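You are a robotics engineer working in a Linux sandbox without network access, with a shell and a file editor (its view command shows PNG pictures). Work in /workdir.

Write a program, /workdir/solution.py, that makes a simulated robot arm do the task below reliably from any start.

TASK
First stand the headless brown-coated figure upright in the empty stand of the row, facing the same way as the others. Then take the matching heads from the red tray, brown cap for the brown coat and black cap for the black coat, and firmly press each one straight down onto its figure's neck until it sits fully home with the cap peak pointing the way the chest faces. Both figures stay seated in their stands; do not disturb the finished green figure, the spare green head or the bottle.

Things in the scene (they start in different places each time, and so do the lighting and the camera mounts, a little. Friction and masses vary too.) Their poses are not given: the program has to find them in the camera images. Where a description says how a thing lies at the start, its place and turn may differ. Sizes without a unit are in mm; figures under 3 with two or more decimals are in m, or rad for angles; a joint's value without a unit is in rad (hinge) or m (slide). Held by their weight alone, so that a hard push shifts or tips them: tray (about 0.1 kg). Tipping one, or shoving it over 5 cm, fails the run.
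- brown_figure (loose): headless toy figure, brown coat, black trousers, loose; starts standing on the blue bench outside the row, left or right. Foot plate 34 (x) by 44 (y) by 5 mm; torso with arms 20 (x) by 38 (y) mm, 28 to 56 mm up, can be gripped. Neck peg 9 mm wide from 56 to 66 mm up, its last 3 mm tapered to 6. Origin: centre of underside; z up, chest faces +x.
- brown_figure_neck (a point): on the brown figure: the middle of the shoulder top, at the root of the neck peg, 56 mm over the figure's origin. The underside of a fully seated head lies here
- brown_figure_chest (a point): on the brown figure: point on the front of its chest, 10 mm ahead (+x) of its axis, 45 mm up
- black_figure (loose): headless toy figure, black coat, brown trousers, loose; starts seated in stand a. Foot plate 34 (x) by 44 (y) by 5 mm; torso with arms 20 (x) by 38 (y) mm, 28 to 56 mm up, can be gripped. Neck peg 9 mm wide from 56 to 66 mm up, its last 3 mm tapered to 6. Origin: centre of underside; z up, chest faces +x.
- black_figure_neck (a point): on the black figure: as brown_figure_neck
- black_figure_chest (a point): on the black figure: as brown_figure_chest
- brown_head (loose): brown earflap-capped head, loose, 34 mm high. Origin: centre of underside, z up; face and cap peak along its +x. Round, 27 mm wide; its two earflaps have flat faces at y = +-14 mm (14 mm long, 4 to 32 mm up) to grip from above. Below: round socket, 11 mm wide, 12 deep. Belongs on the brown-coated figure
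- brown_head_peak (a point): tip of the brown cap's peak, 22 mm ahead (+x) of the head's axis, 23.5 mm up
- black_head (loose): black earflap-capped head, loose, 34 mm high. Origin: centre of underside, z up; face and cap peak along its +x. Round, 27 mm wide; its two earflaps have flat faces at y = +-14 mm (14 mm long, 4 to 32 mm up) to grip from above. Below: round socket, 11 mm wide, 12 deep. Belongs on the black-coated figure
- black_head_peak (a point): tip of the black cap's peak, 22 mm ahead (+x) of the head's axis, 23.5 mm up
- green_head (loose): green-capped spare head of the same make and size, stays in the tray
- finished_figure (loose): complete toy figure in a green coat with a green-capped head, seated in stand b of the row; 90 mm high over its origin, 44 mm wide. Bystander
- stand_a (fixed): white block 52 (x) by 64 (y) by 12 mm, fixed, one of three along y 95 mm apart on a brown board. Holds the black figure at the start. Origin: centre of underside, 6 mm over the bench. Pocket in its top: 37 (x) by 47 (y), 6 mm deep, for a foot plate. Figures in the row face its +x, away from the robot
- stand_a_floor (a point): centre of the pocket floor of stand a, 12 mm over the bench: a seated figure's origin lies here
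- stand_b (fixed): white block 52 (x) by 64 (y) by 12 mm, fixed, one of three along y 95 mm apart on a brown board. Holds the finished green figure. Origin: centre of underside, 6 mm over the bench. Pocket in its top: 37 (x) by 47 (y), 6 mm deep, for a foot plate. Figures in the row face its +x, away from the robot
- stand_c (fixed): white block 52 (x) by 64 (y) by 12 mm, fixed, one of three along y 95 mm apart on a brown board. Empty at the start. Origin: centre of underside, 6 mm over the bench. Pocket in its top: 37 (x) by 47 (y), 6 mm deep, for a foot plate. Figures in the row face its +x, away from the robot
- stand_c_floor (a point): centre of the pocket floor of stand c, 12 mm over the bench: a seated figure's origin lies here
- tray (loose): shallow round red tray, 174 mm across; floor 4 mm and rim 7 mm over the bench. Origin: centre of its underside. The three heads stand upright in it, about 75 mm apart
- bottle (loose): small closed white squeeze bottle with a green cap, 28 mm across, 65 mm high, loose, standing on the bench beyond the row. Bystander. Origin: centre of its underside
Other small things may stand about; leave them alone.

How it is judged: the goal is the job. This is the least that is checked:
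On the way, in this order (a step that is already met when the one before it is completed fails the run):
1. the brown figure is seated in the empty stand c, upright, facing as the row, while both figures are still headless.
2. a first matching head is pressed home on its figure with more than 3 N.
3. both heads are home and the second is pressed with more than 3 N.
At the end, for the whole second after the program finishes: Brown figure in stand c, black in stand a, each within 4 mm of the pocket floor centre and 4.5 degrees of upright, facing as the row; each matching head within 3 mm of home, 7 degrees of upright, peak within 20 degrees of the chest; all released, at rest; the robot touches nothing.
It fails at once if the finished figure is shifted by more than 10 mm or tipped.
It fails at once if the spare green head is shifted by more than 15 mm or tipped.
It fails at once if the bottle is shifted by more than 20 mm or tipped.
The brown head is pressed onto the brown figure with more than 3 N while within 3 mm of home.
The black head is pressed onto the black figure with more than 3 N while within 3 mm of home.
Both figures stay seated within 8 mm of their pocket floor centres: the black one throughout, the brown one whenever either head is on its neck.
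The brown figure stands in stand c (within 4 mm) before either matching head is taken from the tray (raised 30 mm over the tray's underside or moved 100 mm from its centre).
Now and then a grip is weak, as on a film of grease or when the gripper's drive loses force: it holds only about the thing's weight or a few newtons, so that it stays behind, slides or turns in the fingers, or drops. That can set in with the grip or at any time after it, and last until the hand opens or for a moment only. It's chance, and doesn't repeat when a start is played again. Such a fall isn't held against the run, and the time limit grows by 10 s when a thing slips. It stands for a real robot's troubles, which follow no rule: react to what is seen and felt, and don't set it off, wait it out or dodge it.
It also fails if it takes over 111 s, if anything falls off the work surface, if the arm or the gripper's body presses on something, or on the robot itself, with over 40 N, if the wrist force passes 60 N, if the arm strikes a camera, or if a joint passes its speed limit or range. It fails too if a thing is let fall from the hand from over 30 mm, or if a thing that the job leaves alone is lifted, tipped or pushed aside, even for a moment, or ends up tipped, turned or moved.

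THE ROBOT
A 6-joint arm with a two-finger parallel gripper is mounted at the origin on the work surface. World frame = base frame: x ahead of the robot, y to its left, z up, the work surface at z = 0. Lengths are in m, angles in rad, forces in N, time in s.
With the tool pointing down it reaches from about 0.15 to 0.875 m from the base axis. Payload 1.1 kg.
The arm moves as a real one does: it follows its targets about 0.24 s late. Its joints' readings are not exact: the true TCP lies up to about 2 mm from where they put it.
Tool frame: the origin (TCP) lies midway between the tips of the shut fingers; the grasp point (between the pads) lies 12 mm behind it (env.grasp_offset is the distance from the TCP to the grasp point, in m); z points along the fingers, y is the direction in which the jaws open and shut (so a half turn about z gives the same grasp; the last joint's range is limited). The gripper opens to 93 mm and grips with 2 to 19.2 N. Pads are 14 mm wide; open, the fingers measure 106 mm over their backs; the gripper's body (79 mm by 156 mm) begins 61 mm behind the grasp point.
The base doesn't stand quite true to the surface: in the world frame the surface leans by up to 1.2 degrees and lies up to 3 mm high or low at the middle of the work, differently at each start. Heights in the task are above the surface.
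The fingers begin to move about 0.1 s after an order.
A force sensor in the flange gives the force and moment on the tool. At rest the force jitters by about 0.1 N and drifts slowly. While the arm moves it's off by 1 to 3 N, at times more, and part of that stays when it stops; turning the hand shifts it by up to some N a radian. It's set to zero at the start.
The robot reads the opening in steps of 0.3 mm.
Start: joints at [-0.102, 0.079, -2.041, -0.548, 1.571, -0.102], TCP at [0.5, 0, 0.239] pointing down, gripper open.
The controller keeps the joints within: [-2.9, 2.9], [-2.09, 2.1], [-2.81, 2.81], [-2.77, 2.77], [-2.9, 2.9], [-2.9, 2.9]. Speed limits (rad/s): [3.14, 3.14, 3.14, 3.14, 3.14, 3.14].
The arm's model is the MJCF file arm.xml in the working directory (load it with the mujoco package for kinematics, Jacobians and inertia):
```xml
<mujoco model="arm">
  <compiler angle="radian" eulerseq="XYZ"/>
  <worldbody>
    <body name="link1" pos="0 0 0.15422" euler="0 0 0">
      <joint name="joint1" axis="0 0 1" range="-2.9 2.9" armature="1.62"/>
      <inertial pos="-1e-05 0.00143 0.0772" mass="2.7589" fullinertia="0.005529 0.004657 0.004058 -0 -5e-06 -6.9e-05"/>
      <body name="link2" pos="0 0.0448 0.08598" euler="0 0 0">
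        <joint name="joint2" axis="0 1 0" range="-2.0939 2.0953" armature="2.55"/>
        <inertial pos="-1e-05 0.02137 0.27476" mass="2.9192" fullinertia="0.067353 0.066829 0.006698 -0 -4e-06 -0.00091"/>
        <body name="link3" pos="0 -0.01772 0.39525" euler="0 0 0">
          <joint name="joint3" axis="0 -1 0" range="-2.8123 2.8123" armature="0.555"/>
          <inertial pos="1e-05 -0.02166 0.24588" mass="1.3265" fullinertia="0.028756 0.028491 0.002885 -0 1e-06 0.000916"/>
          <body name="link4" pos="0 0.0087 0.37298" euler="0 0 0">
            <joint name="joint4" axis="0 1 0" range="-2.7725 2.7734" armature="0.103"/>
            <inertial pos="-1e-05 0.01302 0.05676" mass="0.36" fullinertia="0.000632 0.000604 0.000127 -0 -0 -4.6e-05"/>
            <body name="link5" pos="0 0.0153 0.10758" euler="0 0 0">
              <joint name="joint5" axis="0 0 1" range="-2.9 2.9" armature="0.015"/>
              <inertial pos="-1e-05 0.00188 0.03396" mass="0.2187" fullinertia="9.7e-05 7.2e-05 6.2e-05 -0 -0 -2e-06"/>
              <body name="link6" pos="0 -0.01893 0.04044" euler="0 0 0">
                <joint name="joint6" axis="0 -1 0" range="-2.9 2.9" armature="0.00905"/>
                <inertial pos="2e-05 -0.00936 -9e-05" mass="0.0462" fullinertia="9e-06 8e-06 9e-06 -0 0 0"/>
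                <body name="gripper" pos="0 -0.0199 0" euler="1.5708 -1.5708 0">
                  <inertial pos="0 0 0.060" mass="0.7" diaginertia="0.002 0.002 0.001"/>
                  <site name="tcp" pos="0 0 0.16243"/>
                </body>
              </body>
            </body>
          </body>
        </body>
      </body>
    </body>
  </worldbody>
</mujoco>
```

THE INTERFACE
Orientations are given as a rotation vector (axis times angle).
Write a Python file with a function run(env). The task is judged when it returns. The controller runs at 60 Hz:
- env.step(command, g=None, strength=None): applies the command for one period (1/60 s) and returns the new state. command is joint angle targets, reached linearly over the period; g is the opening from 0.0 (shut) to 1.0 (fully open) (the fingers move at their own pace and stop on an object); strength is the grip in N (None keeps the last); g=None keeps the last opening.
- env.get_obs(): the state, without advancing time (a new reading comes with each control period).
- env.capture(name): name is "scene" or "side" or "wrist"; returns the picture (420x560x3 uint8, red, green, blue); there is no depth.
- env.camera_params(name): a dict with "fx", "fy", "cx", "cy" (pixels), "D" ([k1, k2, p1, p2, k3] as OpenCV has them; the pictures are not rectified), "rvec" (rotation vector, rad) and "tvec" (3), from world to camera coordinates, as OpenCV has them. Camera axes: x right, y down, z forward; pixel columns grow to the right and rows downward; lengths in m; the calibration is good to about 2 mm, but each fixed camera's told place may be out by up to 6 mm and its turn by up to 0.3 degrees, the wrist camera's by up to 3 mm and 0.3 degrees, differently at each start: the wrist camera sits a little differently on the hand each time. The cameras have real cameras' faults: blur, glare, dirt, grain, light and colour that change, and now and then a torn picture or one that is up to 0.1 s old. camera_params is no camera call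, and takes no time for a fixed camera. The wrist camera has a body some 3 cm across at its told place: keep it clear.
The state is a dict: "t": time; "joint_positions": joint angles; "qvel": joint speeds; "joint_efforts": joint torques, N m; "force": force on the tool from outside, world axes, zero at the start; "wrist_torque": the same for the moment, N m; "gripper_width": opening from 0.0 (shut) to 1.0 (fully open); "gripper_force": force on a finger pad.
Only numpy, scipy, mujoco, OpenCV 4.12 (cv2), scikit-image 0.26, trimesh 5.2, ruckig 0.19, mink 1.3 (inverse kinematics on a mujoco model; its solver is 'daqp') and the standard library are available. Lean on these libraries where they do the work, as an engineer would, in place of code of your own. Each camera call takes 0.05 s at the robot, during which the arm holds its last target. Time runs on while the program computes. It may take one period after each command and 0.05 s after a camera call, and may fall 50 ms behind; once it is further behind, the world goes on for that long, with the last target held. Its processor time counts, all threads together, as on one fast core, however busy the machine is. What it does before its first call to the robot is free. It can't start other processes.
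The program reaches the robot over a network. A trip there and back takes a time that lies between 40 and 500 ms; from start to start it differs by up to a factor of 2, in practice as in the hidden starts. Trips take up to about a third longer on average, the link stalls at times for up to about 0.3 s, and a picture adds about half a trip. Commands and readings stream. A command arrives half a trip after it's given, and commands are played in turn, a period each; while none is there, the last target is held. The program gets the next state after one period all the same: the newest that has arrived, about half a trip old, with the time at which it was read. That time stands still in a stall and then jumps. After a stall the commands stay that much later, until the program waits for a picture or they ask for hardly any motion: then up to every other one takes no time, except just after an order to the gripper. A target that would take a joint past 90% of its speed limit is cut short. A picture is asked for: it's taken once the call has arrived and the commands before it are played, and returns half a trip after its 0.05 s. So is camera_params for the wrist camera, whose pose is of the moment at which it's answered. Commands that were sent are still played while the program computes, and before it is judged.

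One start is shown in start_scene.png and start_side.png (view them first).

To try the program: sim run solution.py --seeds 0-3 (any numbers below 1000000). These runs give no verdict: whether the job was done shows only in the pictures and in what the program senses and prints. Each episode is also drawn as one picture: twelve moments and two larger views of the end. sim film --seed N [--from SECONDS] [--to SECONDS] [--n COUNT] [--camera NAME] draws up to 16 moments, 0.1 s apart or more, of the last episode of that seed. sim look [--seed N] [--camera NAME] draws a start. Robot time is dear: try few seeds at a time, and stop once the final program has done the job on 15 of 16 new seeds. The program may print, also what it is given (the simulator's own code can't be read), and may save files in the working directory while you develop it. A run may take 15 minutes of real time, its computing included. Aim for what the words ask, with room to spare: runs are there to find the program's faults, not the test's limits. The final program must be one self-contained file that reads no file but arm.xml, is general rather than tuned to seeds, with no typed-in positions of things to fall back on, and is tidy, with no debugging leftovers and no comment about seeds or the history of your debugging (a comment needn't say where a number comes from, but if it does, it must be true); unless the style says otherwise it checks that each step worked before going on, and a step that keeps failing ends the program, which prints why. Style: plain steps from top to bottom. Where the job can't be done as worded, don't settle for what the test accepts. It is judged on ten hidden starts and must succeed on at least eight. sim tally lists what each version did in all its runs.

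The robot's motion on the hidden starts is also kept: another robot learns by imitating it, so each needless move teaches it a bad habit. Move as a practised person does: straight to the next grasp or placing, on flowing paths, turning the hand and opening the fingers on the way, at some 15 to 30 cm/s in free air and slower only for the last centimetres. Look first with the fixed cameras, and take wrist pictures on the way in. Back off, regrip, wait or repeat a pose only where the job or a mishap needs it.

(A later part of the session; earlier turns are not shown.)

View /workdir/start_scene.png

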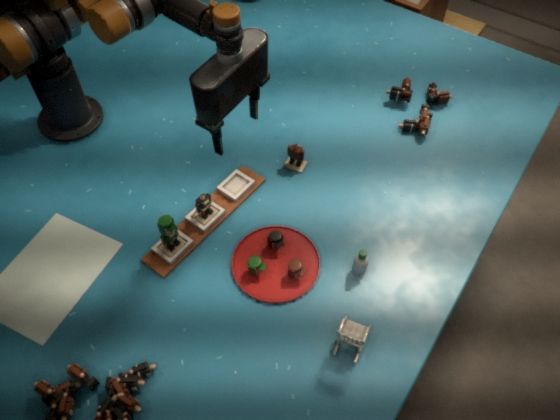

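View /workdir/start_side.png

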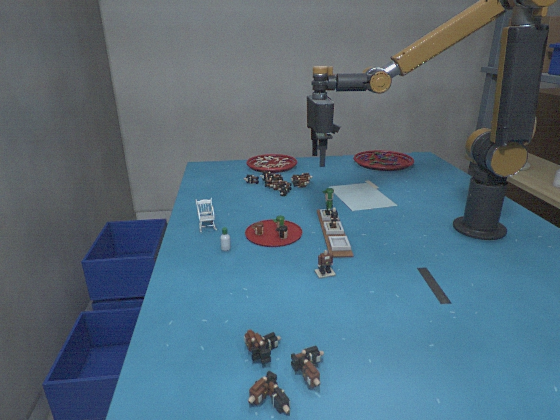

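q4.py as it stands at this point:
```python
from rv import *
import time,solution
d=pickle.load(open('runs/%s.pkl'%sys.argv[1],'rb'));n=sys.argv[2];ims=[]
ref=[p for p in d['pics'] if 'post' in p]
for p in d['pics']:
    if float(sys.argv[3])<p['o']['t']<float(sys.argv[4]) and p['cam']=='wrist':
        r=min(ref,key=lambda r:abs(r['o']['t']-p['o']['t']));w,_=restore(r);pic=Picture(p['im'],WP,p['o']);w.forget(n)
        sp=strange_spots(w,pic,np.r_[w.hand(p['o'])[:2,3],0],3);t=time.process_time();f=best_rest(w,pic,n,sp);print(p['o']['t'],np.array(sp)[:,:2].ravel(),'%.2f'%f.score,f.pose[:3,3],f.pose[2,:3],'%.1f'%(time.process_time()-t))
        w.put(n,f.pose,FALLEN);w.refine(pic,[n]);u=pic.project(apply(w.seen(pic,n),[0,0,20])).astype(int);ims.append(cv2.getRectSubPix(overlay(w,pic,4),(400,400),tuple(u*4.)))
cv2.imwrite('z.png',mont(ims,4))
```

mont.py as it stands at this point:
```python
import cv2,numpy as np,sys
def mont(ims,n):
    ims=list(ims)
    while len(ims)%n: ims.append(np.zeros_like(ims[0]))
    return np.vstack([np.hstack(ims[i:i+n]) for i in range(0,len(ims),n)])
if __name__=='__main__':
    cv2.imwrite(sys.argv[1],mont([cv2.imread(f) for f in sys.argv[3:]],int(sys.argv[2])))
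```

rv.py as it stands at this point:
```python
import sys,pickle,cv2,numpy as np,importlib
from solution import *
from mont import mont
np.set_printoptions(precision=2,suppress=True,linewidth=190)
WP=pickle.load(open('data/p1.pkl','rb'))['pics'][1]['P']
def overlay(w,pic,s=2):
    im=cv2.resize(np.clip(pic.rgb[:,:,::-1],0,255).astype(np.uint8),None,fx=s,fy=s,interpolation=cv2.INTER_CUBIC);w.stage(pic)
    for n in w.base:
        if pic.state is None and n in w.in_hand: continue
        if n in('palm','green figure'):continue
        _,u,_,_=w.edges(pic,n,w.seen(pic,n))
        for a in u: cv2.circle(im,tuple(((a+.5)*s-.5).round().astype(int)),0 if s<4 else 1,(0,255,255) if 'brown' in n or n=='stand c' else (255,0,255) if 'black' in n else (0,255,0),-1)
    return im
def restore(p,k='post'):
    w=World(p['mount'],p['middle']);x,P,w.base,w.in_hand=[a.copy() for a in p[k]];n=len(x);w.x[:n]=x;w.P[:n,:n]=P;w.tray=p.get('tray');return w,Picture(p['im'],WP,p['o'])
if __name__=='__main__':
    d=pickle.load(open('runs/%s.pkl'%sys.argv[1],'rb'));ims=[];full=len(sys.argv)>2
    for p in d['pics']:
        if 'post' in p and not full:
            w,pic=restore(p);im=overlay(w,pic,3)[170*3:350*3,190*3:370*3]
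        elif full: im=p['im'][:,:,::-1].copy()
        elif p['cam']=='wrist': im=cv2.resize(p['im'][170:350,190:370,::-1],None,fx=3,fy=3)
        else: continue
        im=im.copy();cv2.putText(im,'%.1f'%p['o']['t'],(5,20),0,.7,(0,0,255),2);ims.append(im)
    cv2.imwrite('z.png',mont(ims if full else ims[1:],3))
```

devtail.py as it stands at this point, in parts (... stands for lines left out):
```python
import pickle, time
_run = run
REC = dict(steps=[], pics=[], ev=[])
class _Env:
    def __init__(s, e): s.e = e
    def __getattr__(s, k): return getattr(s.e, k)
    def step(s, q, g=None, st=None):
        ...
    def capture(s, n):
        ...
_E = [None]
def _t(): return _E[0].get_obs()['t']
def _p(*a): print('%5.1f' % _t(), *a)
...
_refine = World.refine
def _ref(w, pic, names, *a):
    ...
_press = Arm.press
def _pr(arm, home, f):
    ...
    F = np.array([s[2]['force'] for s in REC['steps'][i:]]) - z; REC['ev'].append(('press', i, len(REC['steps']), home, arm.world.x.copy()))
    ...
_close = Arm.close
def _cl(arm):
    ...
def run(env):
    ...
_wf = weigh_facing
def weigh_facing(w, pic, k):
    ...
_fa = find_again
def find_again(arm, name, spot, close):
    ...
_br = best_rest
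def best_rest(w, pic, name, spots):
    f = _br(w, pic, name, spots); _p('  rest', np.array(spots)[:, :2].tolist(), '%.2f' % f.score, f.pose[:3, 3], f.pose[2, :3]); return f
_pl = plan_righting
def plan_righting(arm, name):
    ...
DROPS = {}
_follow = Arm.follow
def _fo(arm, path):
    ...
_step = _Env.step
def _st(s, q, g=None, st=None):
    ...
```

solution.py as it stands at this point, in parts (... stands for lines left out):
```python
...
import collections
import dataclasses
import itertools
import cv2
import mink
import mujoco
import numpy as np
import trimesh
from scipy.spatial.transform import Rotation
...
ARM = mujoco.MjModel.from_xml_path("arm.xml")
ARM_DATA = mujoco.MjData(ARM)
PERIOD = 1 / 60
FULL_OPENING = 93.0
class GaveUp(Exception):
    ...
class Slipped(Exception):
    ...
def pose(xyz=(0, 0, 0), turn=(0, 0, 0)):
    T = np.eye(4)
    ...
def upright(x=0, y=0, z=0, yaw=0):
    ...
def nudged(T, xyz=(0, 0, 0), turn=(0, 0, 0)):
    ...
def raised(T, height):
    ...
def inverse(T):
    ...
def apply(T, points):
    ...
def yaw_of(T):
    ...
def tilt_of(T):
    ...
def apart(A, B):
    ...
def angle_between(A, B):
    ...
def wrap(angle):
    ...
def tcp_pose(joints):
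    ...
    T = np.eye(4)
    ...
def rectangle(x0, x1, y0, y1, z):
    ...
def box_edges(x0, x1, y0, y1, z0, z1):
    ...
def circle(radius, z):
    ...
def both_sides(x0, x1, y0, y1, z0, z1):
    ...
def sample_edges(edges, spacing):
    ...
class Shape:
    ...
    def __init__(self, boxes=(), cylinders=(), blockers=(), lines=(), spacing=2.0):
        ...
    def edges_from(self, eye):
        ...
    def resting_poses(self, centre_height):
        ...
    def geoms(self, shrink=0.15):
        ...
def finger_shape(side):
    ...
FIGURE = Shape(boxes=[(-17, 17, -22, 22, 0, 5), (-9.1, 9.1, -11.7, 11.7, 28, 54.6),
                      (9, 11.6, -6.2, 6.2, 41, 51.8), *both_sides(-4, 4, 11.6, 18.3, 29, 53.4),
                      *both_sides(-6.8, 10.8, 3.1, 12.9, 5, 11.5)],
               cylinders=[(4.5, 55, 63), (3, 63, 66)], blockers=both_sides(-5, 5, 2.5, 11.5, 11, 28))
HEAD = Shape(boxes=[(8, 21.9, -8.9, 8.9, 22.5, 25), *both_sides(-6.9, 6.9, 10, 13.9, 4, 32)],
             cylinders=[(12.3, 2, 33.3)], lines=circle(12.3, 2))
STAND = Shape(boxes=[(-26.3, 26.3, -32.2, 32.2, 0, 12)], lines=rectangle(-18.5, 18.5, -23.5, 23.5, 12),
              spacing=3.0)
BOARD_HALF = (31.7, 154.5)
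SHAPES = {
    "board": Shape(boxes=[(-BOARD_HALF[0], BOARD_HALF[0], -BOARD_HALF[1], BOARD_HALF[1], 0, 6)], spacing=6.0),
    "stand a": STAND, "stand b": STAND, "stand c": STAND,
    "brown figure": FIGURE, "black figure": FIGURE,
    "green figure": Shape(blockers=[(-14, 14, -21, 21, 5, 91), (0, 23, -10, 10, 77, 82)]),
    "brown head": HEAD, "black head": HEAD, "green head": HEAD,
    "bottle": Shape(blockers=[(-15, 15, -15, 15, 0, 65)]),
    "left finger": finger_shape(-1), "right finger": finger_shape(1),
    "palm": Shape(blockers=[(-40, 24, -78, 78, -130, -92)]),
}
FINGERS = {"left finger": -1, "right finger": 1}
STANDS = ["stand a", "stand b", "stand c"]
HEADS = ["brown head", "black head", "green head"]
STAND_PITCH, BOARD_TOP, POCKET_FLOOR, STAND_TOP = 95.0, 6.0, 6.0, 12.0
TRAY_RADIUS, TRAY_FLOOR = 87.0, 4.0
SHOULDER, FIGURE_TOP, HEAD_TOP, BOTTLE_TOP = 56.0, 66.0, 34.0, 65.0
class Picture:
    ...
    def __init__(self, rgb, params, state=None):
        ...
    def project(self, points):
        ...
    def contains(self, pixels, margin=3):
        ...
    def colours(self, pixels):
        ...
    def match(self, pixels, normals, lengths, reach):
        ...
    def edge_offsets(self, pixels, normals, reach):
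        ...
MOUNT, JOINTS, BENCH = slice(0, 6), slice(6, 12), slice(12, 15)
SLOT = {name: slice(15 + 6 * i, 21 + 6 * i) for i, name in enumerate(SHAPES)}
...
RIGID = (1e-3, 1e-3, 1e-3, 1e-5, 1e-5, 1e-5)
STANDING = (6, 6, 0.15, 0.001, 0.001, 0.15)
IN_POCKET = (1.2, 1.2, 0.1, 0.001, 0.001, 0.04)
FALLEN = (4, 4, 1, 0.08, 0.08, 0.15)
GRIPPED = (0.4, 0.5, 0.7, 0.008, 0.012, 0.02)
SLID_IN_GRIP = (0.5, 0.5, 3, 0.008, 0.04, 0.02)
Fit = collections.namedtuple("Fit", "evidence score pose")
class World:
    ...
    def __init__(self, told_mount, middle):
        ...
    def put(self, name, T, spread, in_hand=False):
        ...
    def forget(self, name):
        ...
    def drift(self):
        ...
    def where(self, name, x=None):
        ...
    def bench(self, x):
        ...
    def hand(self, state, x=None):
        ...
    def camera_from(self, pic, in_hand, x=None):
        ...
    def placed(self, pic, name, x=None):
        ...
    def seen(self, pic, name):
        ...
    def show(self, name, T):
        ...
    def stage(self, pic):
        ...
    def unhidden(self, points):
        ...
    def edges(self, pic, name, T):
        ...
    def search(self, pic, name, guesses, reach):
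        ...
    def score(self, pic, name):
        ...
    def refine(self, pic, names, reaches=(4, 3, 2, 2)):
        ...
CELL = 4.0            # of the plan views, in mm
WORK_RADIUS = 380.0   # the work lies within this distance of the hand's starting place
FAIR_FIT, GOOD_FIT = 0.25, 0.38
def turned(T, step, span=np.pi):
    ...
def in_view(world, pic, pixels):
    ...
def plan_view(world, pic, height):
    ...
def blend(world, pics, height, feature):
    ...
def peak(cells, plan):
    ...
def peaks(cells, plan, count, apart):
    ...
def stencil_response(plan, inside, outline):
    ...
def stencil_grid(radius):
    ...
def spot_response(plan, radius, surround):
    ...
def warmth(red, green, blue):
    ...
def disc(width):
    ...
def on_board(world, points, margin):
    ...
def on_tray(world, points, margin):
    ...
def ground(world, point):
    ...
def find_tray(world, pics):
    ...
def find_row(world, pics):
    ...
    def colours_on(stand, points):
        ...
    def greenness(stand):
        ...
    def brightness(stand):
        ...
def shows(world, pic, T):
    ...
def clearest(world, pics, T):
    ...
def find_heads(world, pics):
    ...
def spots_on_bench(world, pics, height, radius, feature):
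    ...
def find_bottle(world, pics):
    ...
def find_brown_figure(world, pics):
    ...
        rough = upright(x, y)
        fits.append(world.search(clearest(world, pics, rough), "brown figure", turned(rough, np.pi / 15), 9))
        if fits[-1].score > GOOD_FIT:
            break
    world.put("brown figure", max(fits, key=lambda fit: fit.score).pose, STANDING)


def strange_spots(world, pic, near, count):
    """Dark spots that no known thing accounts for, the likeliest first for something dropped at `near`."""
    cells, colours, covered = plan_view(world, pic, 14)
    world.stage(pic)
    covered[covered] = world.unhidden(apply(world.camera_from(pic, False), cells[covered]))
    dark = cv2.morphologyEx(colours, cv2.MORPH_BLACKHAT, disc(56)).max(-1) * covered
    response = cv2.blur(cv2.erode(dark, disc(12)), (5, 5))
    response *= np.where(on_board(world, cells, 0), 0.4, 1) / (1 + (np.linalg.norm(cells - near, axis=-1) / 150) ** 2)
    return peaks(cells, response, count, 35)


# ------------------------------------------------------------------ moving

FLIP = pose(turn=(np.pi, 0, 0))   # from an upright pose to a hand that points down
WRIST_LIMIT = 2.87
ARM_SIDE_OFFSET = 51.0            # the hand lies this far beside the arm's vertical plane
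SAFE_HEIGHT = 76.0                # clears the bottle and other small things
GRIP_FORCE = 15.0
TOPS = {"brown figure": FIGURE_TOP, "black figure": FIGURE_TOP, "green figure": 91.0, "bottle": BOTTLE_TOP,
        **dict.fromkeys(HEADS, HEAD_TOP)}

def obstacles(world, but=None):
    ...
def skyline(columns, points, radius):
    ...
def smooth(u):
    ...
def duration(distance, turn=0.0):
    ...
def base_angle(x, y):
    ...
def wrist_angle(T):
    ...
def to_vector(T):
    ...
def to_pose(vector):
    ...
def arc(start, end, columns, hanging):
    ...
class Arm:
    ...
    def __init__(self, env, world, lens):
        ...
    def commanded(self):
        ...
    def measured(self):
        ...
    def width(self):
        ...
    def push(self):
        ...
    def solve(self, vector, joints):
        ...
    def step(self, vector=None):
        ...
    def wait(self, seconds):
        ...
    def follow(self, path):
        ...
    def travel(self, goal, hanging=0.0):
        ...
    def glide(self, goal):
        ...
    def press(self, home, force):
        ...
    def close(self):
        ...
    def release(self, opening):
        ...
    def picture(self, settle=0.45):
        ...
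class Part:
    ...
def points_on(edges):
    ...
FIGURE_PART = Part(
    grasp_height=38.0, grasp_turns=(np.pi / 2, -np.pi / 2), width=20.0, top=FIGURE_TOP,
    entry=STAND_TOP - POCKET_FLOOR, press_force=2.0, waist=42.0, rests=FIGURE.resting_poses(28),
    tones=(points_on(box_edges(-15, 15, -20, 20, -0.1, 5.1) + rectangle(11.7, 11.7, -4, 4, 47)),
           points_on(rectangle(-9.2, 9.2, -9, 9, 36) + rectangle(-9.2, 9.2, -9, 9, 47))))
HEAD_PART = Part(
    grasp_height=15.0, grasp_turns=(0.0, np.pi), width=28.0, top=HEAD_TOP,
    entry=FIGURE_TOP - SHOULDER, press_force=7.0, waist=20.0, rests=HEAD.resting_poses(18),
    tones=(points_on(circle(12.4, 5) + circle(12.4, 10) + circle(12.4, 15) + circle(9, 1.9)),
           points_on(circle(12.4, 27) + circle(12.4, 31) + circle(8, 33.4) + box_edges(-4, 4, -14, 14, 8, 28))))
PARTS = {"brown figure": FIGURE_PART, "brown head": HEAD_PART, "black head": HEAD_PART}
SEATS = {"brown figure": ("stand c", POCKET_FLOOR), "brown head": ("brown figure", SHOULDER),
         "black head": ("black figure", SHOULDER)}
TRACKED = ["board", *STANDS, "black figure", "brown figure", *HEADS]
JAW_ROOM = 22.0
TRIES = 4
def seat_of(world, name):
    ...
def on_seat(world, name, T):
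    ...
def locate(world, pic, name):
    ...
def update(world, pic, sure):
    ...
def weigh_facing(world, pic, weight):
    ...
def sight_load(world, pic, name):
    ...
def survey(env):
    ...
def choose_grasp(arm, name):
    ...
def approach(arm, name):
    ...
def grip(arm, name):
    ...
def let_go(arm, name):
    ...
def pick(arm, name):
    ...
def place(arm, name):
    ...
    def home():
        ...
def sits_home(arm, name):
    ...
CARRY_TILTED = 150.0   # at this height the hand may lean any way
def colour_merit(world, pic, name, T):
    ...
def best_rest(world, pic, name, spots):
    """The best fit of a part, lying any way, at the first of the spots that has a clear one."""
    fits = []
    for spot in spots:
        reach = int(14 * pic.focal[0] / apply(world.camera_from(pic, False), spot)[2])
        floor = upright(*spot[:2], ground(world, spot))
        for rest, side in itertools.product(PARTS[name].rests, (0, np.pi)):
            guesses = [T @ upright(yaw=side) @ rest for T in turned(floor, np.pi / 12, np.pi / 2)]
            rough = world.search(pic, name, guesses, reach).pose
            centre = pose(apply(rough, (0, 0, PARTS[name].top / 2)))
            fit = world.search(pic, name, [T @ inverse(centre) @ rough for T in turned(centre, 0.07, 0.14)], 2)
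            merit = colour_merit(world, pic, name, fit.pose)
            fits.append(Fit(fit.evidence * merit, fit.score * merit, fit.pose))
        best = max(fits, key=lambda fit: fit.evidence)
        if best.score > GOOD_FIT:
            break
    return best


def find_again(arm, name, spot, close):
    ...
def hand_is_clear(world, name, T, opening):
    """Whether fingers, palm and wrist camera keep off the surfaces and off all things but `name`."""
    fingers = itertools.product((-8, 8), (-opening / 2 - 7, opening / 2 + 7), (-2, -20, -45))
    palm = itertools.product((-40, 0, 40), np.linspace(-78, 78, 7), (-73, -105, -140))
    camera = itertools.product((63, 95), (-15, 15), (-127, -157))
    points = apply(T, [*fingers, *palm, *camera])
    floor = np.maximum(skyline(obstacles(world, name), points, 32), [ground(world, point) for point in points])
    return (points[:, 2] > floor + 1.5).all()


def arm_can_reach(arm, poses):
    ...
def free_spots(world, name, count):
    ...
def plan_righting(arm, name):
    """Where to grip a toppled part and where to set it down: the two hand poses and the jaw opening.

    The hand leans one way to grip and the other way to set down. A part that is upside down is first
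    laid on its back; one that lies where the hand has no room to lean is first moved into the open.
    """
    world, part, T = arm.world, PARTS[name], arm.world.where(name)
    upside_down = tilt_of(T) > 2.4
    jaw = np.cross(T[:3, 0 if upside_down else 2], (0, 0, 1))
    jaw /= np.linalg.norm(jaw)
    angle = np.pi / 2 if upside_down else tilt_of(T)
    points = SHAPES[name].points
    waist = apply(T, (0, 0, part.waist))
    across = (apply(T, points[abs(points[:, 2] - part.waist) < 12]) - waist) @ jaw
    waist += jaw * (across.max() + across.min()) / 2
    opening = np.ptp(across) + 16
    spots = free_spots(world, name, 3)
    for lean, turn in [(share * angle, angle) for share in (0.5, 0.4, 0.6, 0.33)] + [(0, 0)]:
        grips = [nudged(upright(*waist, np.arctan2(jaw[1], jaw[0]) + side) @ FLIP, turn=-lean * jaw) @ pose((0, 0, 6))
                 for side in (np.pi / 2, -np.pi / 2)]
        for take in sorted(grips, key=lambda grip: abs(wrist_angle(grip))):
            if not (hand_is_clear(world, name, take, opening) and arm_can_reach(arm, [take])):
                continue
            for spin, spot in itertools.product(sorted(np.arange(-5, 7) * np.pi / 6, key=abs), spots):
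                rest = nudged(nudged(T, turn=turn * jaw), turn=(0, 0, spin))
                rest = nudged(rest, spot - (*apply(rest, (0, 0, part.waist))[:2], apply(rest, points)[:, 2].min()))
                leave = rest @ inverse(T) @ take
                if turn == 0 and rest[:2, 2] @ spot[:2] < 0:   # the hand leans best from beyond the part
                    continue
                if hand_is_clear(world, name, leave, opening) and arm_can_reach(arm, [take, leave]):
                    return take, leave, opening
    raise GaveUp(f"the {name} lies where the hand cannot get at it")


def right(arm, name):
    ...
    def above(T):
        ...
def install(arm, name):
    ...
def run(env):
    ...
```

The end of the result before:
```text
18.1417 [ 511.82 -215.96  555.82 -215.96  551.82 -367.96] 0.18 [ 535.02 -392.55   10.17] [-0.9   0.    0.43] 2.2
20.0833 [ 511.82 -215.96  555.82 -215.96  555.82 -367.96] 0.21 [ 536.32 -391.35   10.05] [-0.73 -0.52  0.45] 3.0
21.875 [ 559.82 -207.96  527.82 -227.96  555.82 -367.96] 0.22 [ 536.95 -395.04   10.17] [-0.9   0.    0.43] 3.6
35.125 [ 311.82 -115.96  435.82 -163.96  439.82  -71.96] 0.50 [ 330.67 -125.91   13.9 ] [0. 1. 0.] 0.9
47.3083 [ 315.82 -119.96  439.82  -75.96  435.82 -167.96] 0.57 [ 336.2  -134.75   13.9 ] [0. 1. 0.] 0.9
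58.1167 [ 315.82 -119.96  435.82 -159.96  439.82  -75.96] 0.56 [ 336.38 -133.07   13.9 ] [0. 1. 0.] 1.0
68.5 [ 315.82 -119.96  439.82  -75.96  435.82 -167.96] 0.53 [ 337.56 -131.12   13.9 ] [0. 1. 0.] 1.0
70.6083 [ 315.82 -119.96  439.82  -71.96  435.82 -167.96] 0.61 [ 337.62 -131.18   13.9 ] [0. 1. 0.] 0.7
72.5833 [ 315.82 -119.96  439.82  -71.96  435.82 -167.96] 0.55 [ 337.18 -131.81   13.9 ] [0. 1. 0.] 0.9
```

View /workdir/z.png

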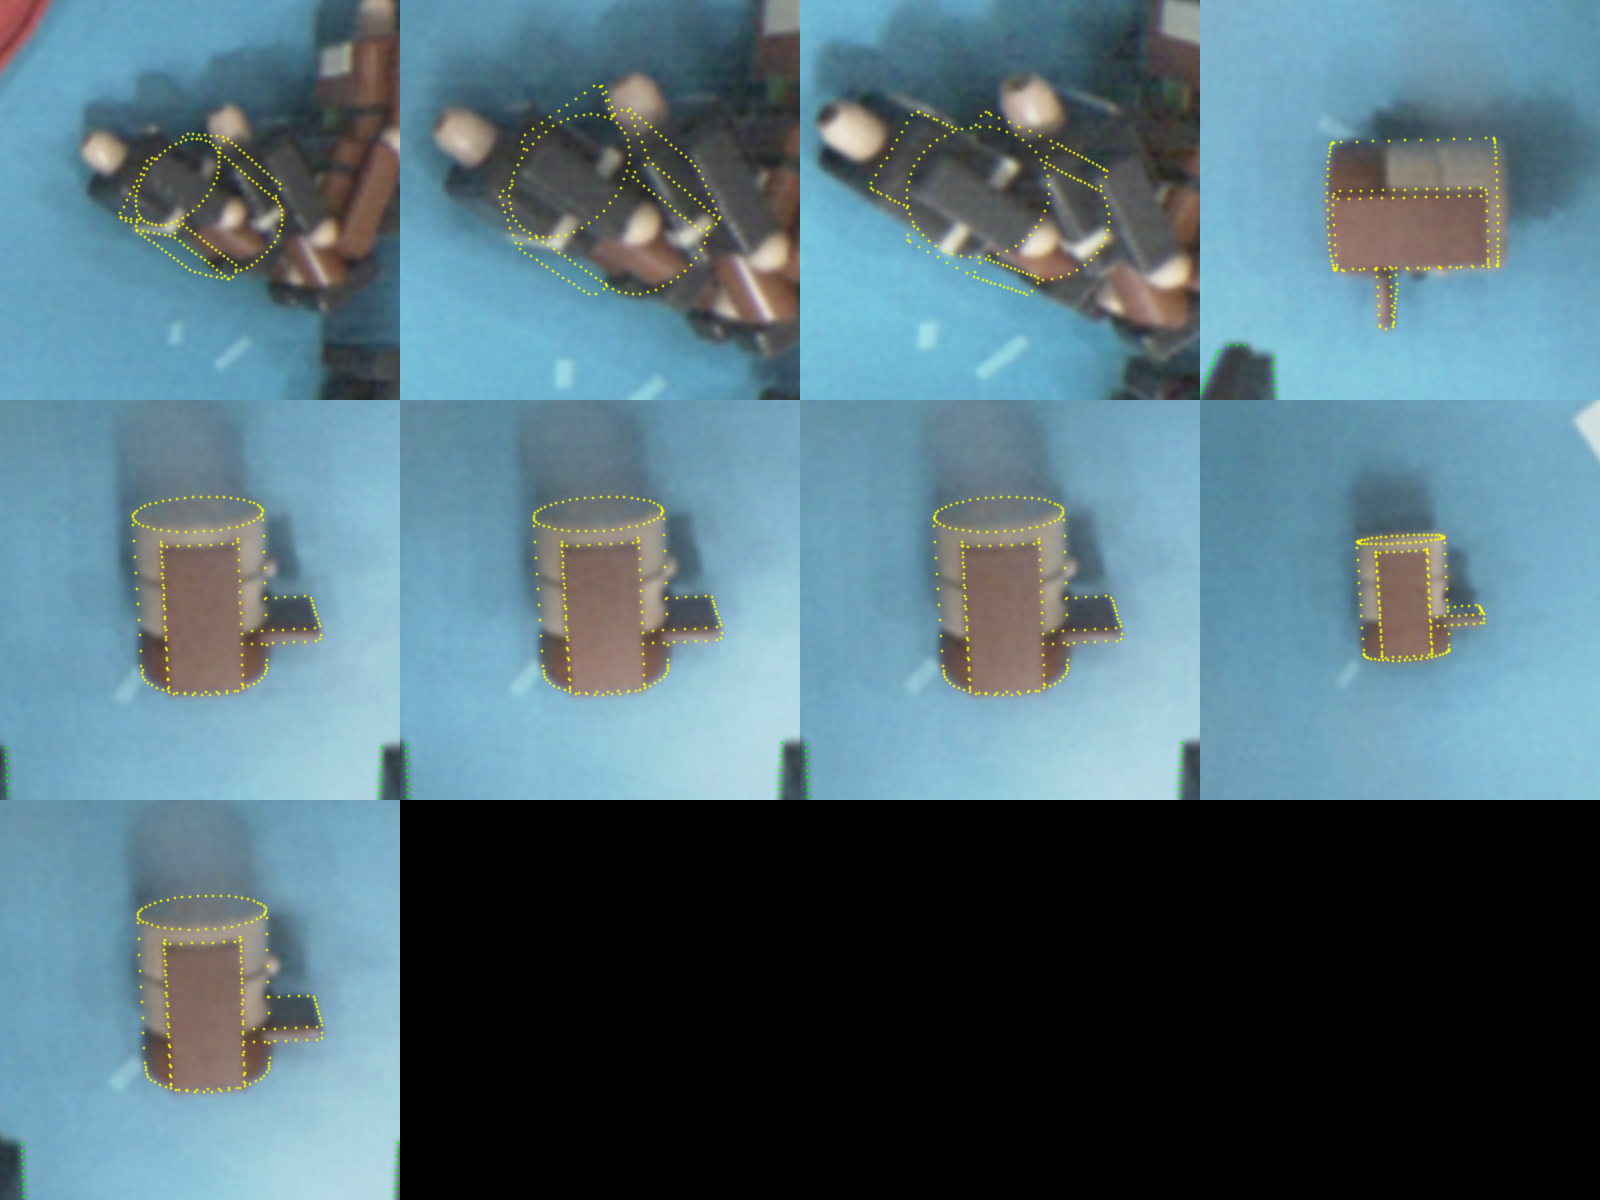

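```bash
cd /workdir; python - <<'E'
s=open('solution.py').read()
a=s.index("def strange_spots(");b=s.index("\n\n# ------------------------------------------------------------------ moving")
s=s[:a]+'''def strange_spots(world, pic, near, count):
    """Spots that no known thing accounts for, the likeliest first for something dropped at `near`."""
    cells, colours, covered = plan_view(world, pic, 14)
    world.stage(pic)
    covered[covered] = world.unhidden(apply(world.camera_from(pic, False), cells[covered]))
    red, green, blue = np.moveaxis(colours, -1, 0)
    board = on_board(world, cells, 5)
    strange = np.zeros(covered.shape, np.float32)
    for region, feature, weight in ((~on_tray(world, cells, 6) & ~board, red - 1.3 * blue, 1.0),
                                    (on_tray(world, cells, -6), green - red, 1.0), (board, -red, 0.5)):
        region = region & covered
        if region.any():
            strange[region] = weight * np.clip((feature[region] - np.median(feature[region])) / 0.35, 0, 1)
    response = spot_response(strange, 15, 45)
    return peaks(cells, response / (1 + (np.linalg.norm(cells - near, axis=-1) / 200) ** 2), count, 30)
'''+s[b:]
open('solution.py','w').write(s)
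E
OMP_NUM_THREADS=1 python q4.py 220917292 "brown head" 16 48; cp z.png z1.png;  OMP_NUM_THREADS=1 python q4.py 220770712 "brown figure" 6.5 12; python mont.py z.png 1 z1.png z.png
```

View /workdir/z.png

```text
18.1417 [ 531.82 -199.96  551.82 -363.96  519.82 -123.96] 0.57 [ 547.4  -208.96   12.2 ] [1. 0. 0.] 1.3
20.0833 [ 519.82 -207.96  551.82 -367.96  507.82 -235.96] 0.40 [ 546.68 -210.23   12.2 ] [1. 0. 0.] 1.0
21.875 [ 531.82 -207.96  555.82 -363.96  535.82 -131.96] 0.40 [ 547.22 -210.15   12.2 ] [1. 0. 0.] 1.3
35.125 [ 315.82 -115.96  435.82  -99.96  251.82  -39.96] 0.50 [ 330.18 -125.52   13.9 ] [0. 1. 0.] 1.8
47.3083 [ 315.82 -123.96  327.82 -203.96  343.82 -135.96] 0.51 [ 337.1  -134.73   13.9 ] [0. 1. 0.] 1.6
7.9667 [571.37 -55.91 559.37 -83.91 779.37  16.09] 0.73 [572.35 -64.86   0.  ] [0. 0. 1.] 0.7
9.9083 [571.37 -43.91 575.37 -75.91 723.37 -35.91] 0.69 [572.31 -64.43   0.  ] [0. 0. 1.] 1.4
11.4417 [567.37 -43.91 575.37 -75.91 751.37   4.09] 0.56 [572.58 -64.09   0.  ] [0. 0. 1.] 1.4
```

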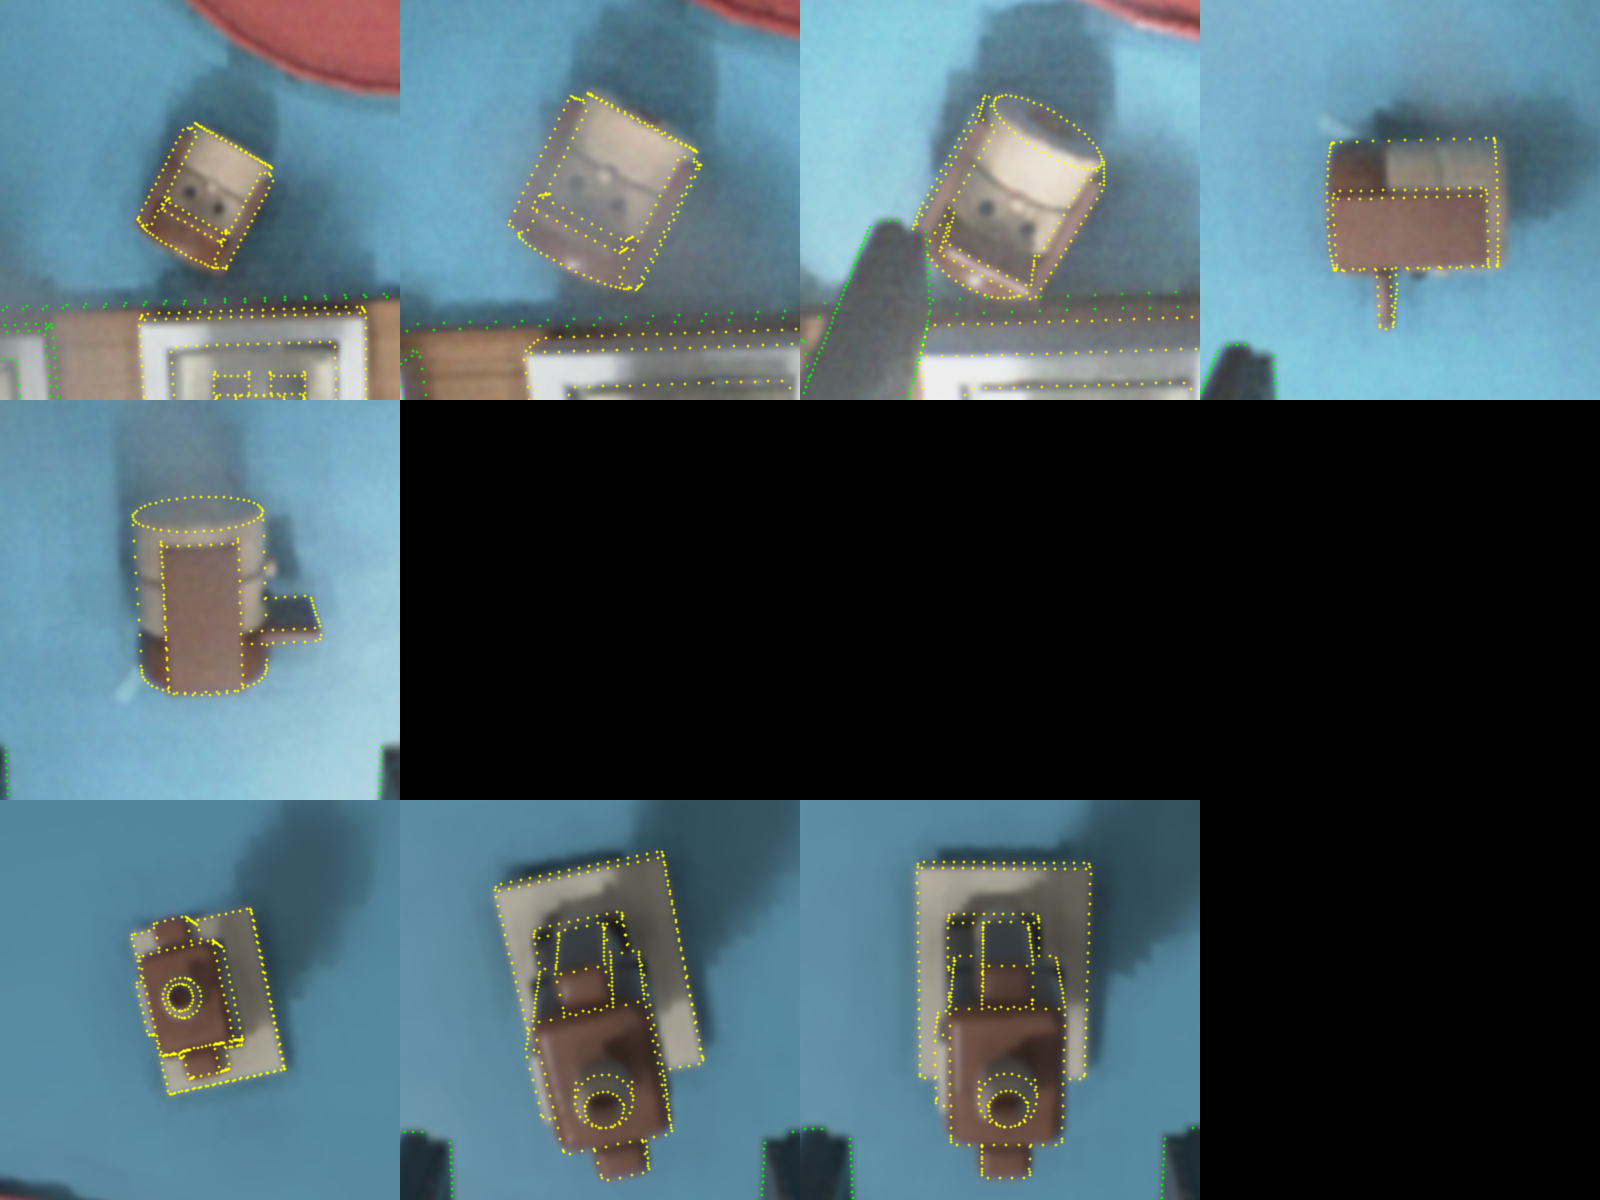

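```bash
cd /workdir; sed -i 's|reach = int(14 \* pic.focal\[0\] /|reach = int((5 + 0.3 * PARTS[name].top) * pic.focal[0] /|' solution.py
cat > q5.py <<'E'
from rv import *
import time,collections
d=pickle.load(open('runs/220917292.pkl','rb'));p=[p for p in d['pics'] if 'post' in p][4]
class E:
    def get_obs(s):return p['o']
rng=np.random.default_rng(0);C=collections.Counter();ts=[]
for n in('brown head','brown figure'):
  for k in range(50):
    w,pic=restore(p);arm=Arm(E(),w,WP);w.forget(n)
    while 1:
        xy=np.r_[rng.uniform(380,660),rng.uniform(-280,100),0]
        if not on_board(w,xy,25) and on_tray(w,xy,25)==on_tray(w,xy,-25) and skyline(obstacles(w),xy,50)==0:break
    rest=PARTS[n].rests[rng.integers(1,len(PARTS[n].rests))];w.put(n,upright(*xy[:2],ground(w,xy),rng.uniform(-3.14,3.14))@rest,FALLEN);seq=''
    for it in range(4):
        T=w.where(n)
        if tilt_of(T)<.4:break
        t=time.process_time()
        try: a,b,o=plan_righting(arm,n)
        except GaveUp: seq+='X';break
        ts.append(time.process_time()-t);T2=b@inverse(a)@T;w.put(n,T2,FALLEN);seq+='m' if abs(tilt_of(T)-tilt_of(T2))<.1 else 'R'
    C[n,seq]+=1
    if 'X' in seq or len(seq)>2: print(n,seq,rest[2,:3],xy,T[:3,2])
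print(C,np.percentile(ts,[50,90,100]))
E
OMP_NUM_THREADS=1 python q5.py
```

```text
brown head X [0.92 0.38 0.  ] [ 558.35 -177.48    0.  ] [ 0.11 -0.99  0.  ]
brown head mRR [ 0.  0. -1.] [ 387.93 -232.77    0.  ] [-0.  0.  1.]
brown head X [-0.73  0.52  0.45] [561.21 -46.15   0.  ] [-0.02 -0.9   0.45]
brown head Rmmm [-0.65  0.   -0.76] [ 572.77 -132.21    0.  ] [ 0.72  0.26 -0.65]
brown head X [-0.65  0.   -0.76] [405.41 -59.47   0.  ] [-0.57  0.31 -0.76]
brown head mRR [ 0.  0. -1.] [435.86  78.     0.  ] [-0.  0.  1.]
brown head X [-0.73  0.52  0.45] [409.54 -40.94   0.  ] [0.33 0.83 0.45]
brown head X [-0.73  0.52  0.45] [ 640.98 -236.33    0.  ] [-0.89  0.12  0.45]
brown head mRmm [-0.65  0.   -0.76] [639.68  87.81   0.  ] [-0.14  0.75 -0.65]
brown head X [-0.65  0.   -0.76] [ 530.9  -111.75    0.  ] [-0.27 -0.59 -0.76]
brown head X [ 0. -1.  0.] [391.34  -1.84   0.  ] [ 0.18 -0.98  0.  ]
brown head X [-0.73 -0.52  0.45] [398.5  39.7   0. ] [0.74 0.5  0.45]
brown head Rmmm [-0.65  0.   -0.76] [609.07 -41.93   0.  ] [ 0.19  0.73 -0.65]
brown head X [0. 1. 0.] [ 644.26 -231.81    0.  ] [-0.75 -0.66  0.  ]
brown head X [ 0.92 -0.38  0.  ] [ 396.65 -135.31    0.  ] [0.07 1.   0.  ]
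brown head X [ 0.  0. -1.] [397.61  -4.17   0.  ] [ 0.  0. -1.]
brown head mmRm [ 0.  0. -1.] [594.46  67.82   0.  ] [-0.55 -0.83  0.  ]
brown head X [-0.73  0.52  0.45] [405.97 -60.07   0.  ] [ 0.85 -0.29  0.45]
brown figure X [ 0.99  0.   -0.16] [380.08   2.86   0.  ] [ 0.76 -0.63 -0.16]
brown figure X [ 0.   -1.   -0.08] [577.06  32.02   0.  ] [-0.12 -0.99 -0.08]
brown figure X [-0.99  0.   -0.11] [579.22 -63.77   0.  ] [-0.2   0.97 -0.11]
brown figure X [ 0.    1.   -0.08] [538.04 -95.89   0.  ] [-0.59 -0.8  -0.08]
brown figure X [-0.99  0.   -0.11] [404.08 -15.46   0.  ] [ 0.89 -0.45 -0.11]
brown figure X [ 0.99  0.   -0.16] [385.01 -59.61   0.  ] [ 0.92 -0.36 -0.16]
brown figure X [ 0.99  0.   -0.16] [ 554.98 -122.7     0.  ] [-0.93  0.34 -0.16]
brown figure X [ 0.    1.   -0.08] [579.25  40.76   0.  ] [-0.9   0.44 -0.08]
Counter({('brown figure', 'R'): 35, ('brown head', 'R'): 18, ('brown head', 'X'): 12, ('brown head', 'mR'): 12, ('brown figure', 'X'): 8, ('brown figure', 'mR'): 7, ('brown head', 'mRR'): 2, ('brown head', 'Rmmm'): 2, ('brown head', 'RR'): 2, ('brown head', 'mRmm'): 1, ('brown head', 'mmRm'): 1}) [0.21 0.93 7.79]
```

```bash
cd /workdir; python - <<'E'
s=open('solution.py').read()
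def rep(a,b):
    global s
    assert a in s,a
    s=s.replace(a,b)
rep('''    upside_down = tilt_of(T) > 2.4
    jaw = np.cross(T[:3, 0 if upside_down else 2], (0, 0, 1))
    jaw /= np.linalg.norm(jaw)
    angle = np.pi / 2 if upside_down else tilt_of(T)
''','''    tilt = tilt_of(T)
    jaw = np.cross(T[:3, 0 if tilt > 2.9 else 2], (0, 0, 1))
    jaw /= np.linalg.norm(jaw)
    angle = tilt if tilt < 2.1 else tilt - np.pi / 2
''')
rep("laid on its back;","laid flat;")
rep('''    for lean, turn in [(share * angle, angle) for share in (0.5, 0.4, 0.6, 0.33)] + [(0, 0)]:
''','''    rightings = [(share * angle, angle) for share in (0.5, 0.4, 0.6, 0.33)]
    for lean, turn in rightings + [(lean, 0) for lean in (0, 0.35, -0.35, -0.7)]:
''')
rep("opening = np.ptp(across) + 16","opening = np.ptp(across) + 12")
rep('''    points = apply(T, [*fingers, *palm, *camera])
    floor = np.maximum(skyline(obstacles(world, name), points, 32), [ground(world, point) for point in points])
    return (points[:, 2] > floor + 1.5).all()''','''    for points, radius in ((apply(T, list(fingers)), 26), (apply(T, [*palm, *camera]), 32)):
        if (points[:, 2] < skyline(obstacles(world, name), points, radius) + 1).any():
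            return False
        if any(point[2] < ground(world, point) + 1 for point in points[points[:, 2] < 20]):
            return False
    return True''')
rep("(-8, 8), (-opening / 2 - 7, opening / 2 + 7), (-2, -20, -45))","(-7, 7), (-opening / 2 - 7, opening / 2 + 7), (0, -20, -45))")
rep("turn=-lean * jaw) @ pose((0, 0, 6))","turn=-lean * jaw) @ pose((0, 0, 5))")
open('solution.py','w').write(s)
E
OMP_NUM_THREADS=1 python q5.py | tail -14
sed -i "s/np.array(spots)\[:, :2\].tolist()/np.array(spots)[:, :2].round().ravel()/" devtail.py
mk(){ (cat solution.py devtail.py; echo "DROPS.update($2)") > $1; }; mk d1.py "{'brown figure':.7}"; mk d2.py "{'black head':.55}"
sim run d1.py --seeds 7 | grep -v ' see '| cut -c1-170;  sim run d2.py --seeds 10-11 | grep -v ' see '| cut -c1-170
```

```text
brown head mRR [ 0.  0. -1.] [ 387.93 -232.77    0.  ] [-0.  0.  1.]
brown head X [-0.73  0.52  0.45] [561.21 -46.15   0.  ] [-0.02 -0.9   0.45]
brown head mRR [-0.65  0.   -0.76] [ 572.77 -132.21    0.  ] [-0.  0.  1.]
brown head RmR [-0.65  0.   -0.76] [405.41 -59.47   0.  ] [-0. -0.  1.]
brown head mRR [ 0.  0. -1.] [435.86  78.     0.  ] [-0.  0.  1.]
brown head X [-0.73  0.52  0.45] [409.54 -40.94   0.  ] [0.33 0.83 0.45]
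brown head X [-0.65  0.   -0.76] [ 530.9  -111.75    0.  ] [-0.27 -0.59 -0.76]
brown head X [0. 1. 0.] [ 644.26 -231.81    0.  ] [-0.75 -0.66  0.  ]
brown head mRR [ 0.  0. -1.] [397.61  -4.17   0.  ] [-0. -0.  1.]
brown head mmRR [ 0.  0. -1.] [594.46  67.82   0.  ] [-0.55 -0.83  0.  ]
brown head X [-0.73  0.52  0.45] [405.97 -60.07   0.  ] [ 0.85 -0.29  0.45]
brown figure X [ 0.    1.   -0.08] [538.04 -95.89   0.  ] [-0.59 -0.8  -0.08]
brown figure mmR [ 0.99  0.   -0.16] [385.01 -59.61   0.  ] [ 0. -0.  1.]
Counter({('brown figure', 'R'): 35, ('brown head', 'R'): 18, ('brown head', 'mR'): 17, ('brown figure', 'mR'): 13, ('brown head', 'X'): 5, ('brown head', 'mRR'): 4, ('brown head', 'RR'): 4, ('brown head', 'RmR'): 1, ('brown head', 'mmRR'): 1, ('brown figure', 'X'): 1, ('brown figure', 'mmR'): 1}) [0.06 0.14 0.28]
seed 7: ran (74.28 s, 4.62 s of it while the program computed)
  peaks (forces smoothed over 0.04 s; joint_speed as a share of its limit): {'wrist_N': 10.95, 'joint_speed': 0.69}
  printed:
      0.9   facing 1.08
      3.3   facing 2.55
      4.7   grip w 19.9 F 15.0 q6 -1.34
    the brown figure is not in the fingers; looking for it
      7.1   find brown figure [486.11 -47.75 165.85] False
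      9.7   rest [520. -32. 552. -60. 432.  84. 428. -12.] 0.37 [515.96 -29.78  17.46] [-0.99  0.   -0.11]
     10.4   rest [520. -16. 552. -60. 516. -48.] 0.32 [512.65 -25.21  17.57] [ 0.99  0.   -0.16]
     12.7   rest [520. -32. 552. -60.] 0.40 [515.23 -29.99  17.46] [-0.99  0.   -0.11]
     12.8   found [516.26 -29.93  19.05] up [-0.99 -0.03 -0.13]
    the brown figure has toppled; righting it
     12.8   plan [547.08 -57.92   8.47  -0.74   0.    -0.  ] [ 379.84 -119.96    7.93   -0.74    0.     -0.  ] 48.79677118357684
     17.3   grip w 37.9 F 15.0 q6 0.53
     24.6   press corr [ 0. -0.] met -4.50 firm True end -4.62 Fmax [2.45 1.2  6.79] T 5.4
     26.2   find brown figure [ 373.93 -114.24    9.48] True
     28.1   rest [ 384. -128.  352. -104.] 0.35 [350.37 -93.72  17.46] [-0.99  0.   -0.11]
     28.2   found [350.49 -92.68  17.82] up [-0.99 -0.02 -0.14]
    the brown figure has toppled; righting it
     28.3   plan [ 378.67 -117.86    8.53   -0.73    0.86   -0.  ] [ 361.02 -103.55   38.73   -1.25   -0.86    0.  ] 48.73141293528646
     32.1   grip w 37.9 F 15.0 q6 0.13
     37.4   press corr [0. 0.] met 1.66 firm True end 1.63 Fmax [0.9  1.1  7.14] T 2.8
     39.0   find brown figure [ 360.01 -100.4    34.62] True
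     41.5   rest [ 368.  -96.  348. -120.] 0.62 [ 362.6  -107.92    0.  ] [0. 0. 1.]
     41.5   found [ 362.54 -107.91   -0.01] up [-0.  0.  1.]
     43.9   facing 1.66
     45.4   grip w 19.9 F 15.0 q6 2.39
     49.7   press corr [ 0.59 -0.36] met 0.23 firm True end 0.21 Fmax [2.61 0.86 7.71] T 2.2
    the brown figure is home
     54.6   grip w 27.8 F 15.0 q6 -0.27
     59.4   press corr [-0.58 -0.16] met -0.42 firm True end -0.45 Fmax [2.45 0.99 9.09] T 2.6
    the brown head is home
     65.1   grip w 28.1 F 14.9 q6 2.54
     70.9   press corr [-0.2  -0.17] met -0.49 firm True end -0.53 Fmax [1.68 0.94 7.99] T 2.7
    the black head is home
     72.8 end runs/221564230.pkl
seed 7 drawn, picture: /workdir/pics/film_42_7.png
1 run
seed 10: ran (73.41 s, 7.56 s of it while the program computed)
  peaks (forces smoothed over 0.04 s; joint_speed as a share of its limit): {'wrist_N': 9.48, 'joint_speed': 0.68}
  printed:
      0.9   facing 0.55
      2.8   facing 2.69
      4.2   grip w 19.9 F 15.0 q6 0.67
      8.5   press corr [-1.79 -0.17] met 0.94 firm True end 0.93 Fmax [1.4  1.32 5.79] T 1.9
    the brown figure is home
     13.8   grip w 27.8 F 15.0 q6 -0.23
     19.1   press corr [ 0.33 -0.1 ] met 0.68 firm True end 0.63 Fmax [1.94 0.96 8.47] T 2.4
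    the brown head is home
     24.5   grip w 27.8 F 15.0 q6 -2.69
    the black head is not in the fingers; looking for it
     26.7   find black head [441.36  22.2  143.13] False
     29.1   rest [ 428.  128.  332. -196.  296. -200.  296.  188.] 0.38 [425.52 151.86  13.9 ] [ 0. -1.  0.]
     31.3   rest [424. 132. 400. 204.] 0.43 [425.06 150.78  13.9 ] [ 0. -1.  0.]
     31.4   found [424.86 151.13  13.76] up [-0.04 -1.    0.02]
    the black head has toppled; righting it
     31.4   plan [419.63 130.46   9.18   1.68   0.    -0.  ] [572.45  59.25   9.45   1.68   0.    -0.  ] 41.59608797403099
     35.5   grip w 34.7 F 15.0 q6 -1.50
     40.7   press corr [0. 0.] met 0.71 firm True end 0.69 Fmax [1.27 1.13 3.75] T 3.4
     42.0   find black head [579.92  63.01  15.09] True
     43.6   rest [576.  68. 472.  28.] 0.67 [575.9   80.58  13.9 ] [ 0. -1.  0.]
     43.7   found [575.91  80.82  14.28] up [ 0.   -1.    0.01]
    the black head has toppled; righting it
     43.7   plan [569.7   63.82  10.89  -1.49   0.78  -0.  ] [572.62  75.96  14.45  -1.49  -0.78   0.  ] 40.909756502653636
     48.8   grip w 34.7 F 15.0 q6 1.16
     54.4   press corr [-0.  0.] met 3.13 firm True end 3.09 Fmax [1.86 1.03 7.91] T 3.2
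     55.6   find black head [581.53  80.03  18.13] True
     58.5   rest [576.  84. 452.  96.] 0.28 [472.05 101.51  12.2 ] [1. 0. 0.]
     61.3   rest [576.  80. 476.  -8. 400. 212. 716.  24.] 0.34 [460.43  16.05  10.17] [-0.9   0.    0.43]
     62.2   rest [576.  92. 596.  68. 484.  40.] 0.34 [459.65  21.89  12.19] [0.92 0.38 0.  ]
     64.7   rest [576.  64. 376.  48.] 0.44 [576.59  79.23   0.  ] [0. 0. 1.]
     67.3   rest [576.  84. 448.  96.] 0.28 [470.57 101.    12.2 ] [1. 0. 0.]
     69.6   rest [576.  80. 476.  -8. 400. 212. 716.  28.] 0.39 [458.84  22.09  13.9 ] [ 0. -1.  0.]
     71.9   rest [576.  68. 376.  52.] 0.41 [577.38  78.94   0.  ] [0. 0. 1.]
    gave up: the black head could not be found again
     71.9 end runs/221868044.pkl
seed 11: ran (64.33 s, 8.36 s of it while the program computed)
  peaks (forces smoothed over 0.04 s; joint_speed as a share of its limit): {'wrist_N': 7.86, 'joint_speed': 0.74}
  printed:
      0.8   facing 0.73
      2.7   facing 1.51
      4.3   grip w 19.9 F 15.0 q6 0.65
      9.5   press corr [-0.45  0.45] met 0.28 firm True end 0.19 Fmax [1.48 0.88 5.58] T 2.1
    the brown figure is home
     15.8   grip w 27.8 F 15.0 q6 2.48
     22.3   press corr [0.19 0.16] met -5.07 firm False end -5.07 Fmax [1.   0.81 2.55] T 3.3
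    the fingers slid on the brown head; gripping and pressing it again
     23.9   grip w 27.8 F 15.0 q6 -0.24
     24.9   press corr [0. 0.] met -0.11 firm True end -0.13 Fmax [1.76 0.43 7.6 ] T 1.0
    the brown head is home
     29.5   grip w 27.8 F 15.0 q6 0.13
    the black head is not in the fingers; looking for it
     31.3   find black head [512.27 -59.93 134.53] False
     32.9   rest [ 519.   32.  487.  -68.  491.   20.  479. -156.] 0.40 [499.35  26.68  13.9 ] [0. 1. 0.]
     35.1   rest [515.  32. 491. -60.] 0.34 [499.27  27.66  13.9 ] [0. 1. 0.]
     35.1   found [498.95  27.55  13.82] up [-0.01  1.   -0.02]
    the black head has toppled; righting it
     35.2   plan [513.8   37.8    9.83   0.18   0.8   -0.  ] [525.28 145.9   14.51  -0.35  -0.8   -0.  ] 41.008855508837755
     38.8   grip w 34.7 F 15.0 q6 -0.10
     44.3   press corr [0. 0.] met 2.66 firm True end 2.62 Fmax [1.58 1.07 7.03] T 3.0
     45.5   find black head [520.37 140.14  17.58] True
     48.8   rest [515. 148. 495.  28.] 0.27 [519.63 143.24   0.  ] [0. 0. 1.]
     51.6   rest [519. 144. 491.  28. 491. -56. 327.  32.] 0.31 [517.99 143.41   0.  ] [0. 0. 1.]
     52.0   rest [511. 148. 271. 180. 523. 120.] 0.45 [515.41 137.41   0.  ] [0. 0. 1.]
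     54.9   rest [515. 148. 495.  28.] 0.26 [520.07 142.25   0.  ] [0. 0. 1.]
     57.7   rest [519. 144. 491.  28. 491. -56. 323.  32.] 0.34 [471.13   4.64  13.9 ] [0. 1. 0.]
     58.2   rest [511. 148. 271. 180. 523. 120.] 0.44 [515.41 137.41   0.  ] [0. 0. 1.]
     60.8   rest [515. 148. 495.  32.] 0.31 [474.83   5.86  13.9 ] [0. 1. 0.]
     62.8   rest [515. 152. 391. -80.] 0.42 [519.68 142.68   0.  ] [0. 0. 1.]
    gave up: the black head could not be found again
     62.8 end runs/221867281.pkl
seed 10 drawn, picture: /workdir/pics/film_44_10.png
seed 11 drawn, picture: /workdir/pics/film_44_11.png
2 run
```

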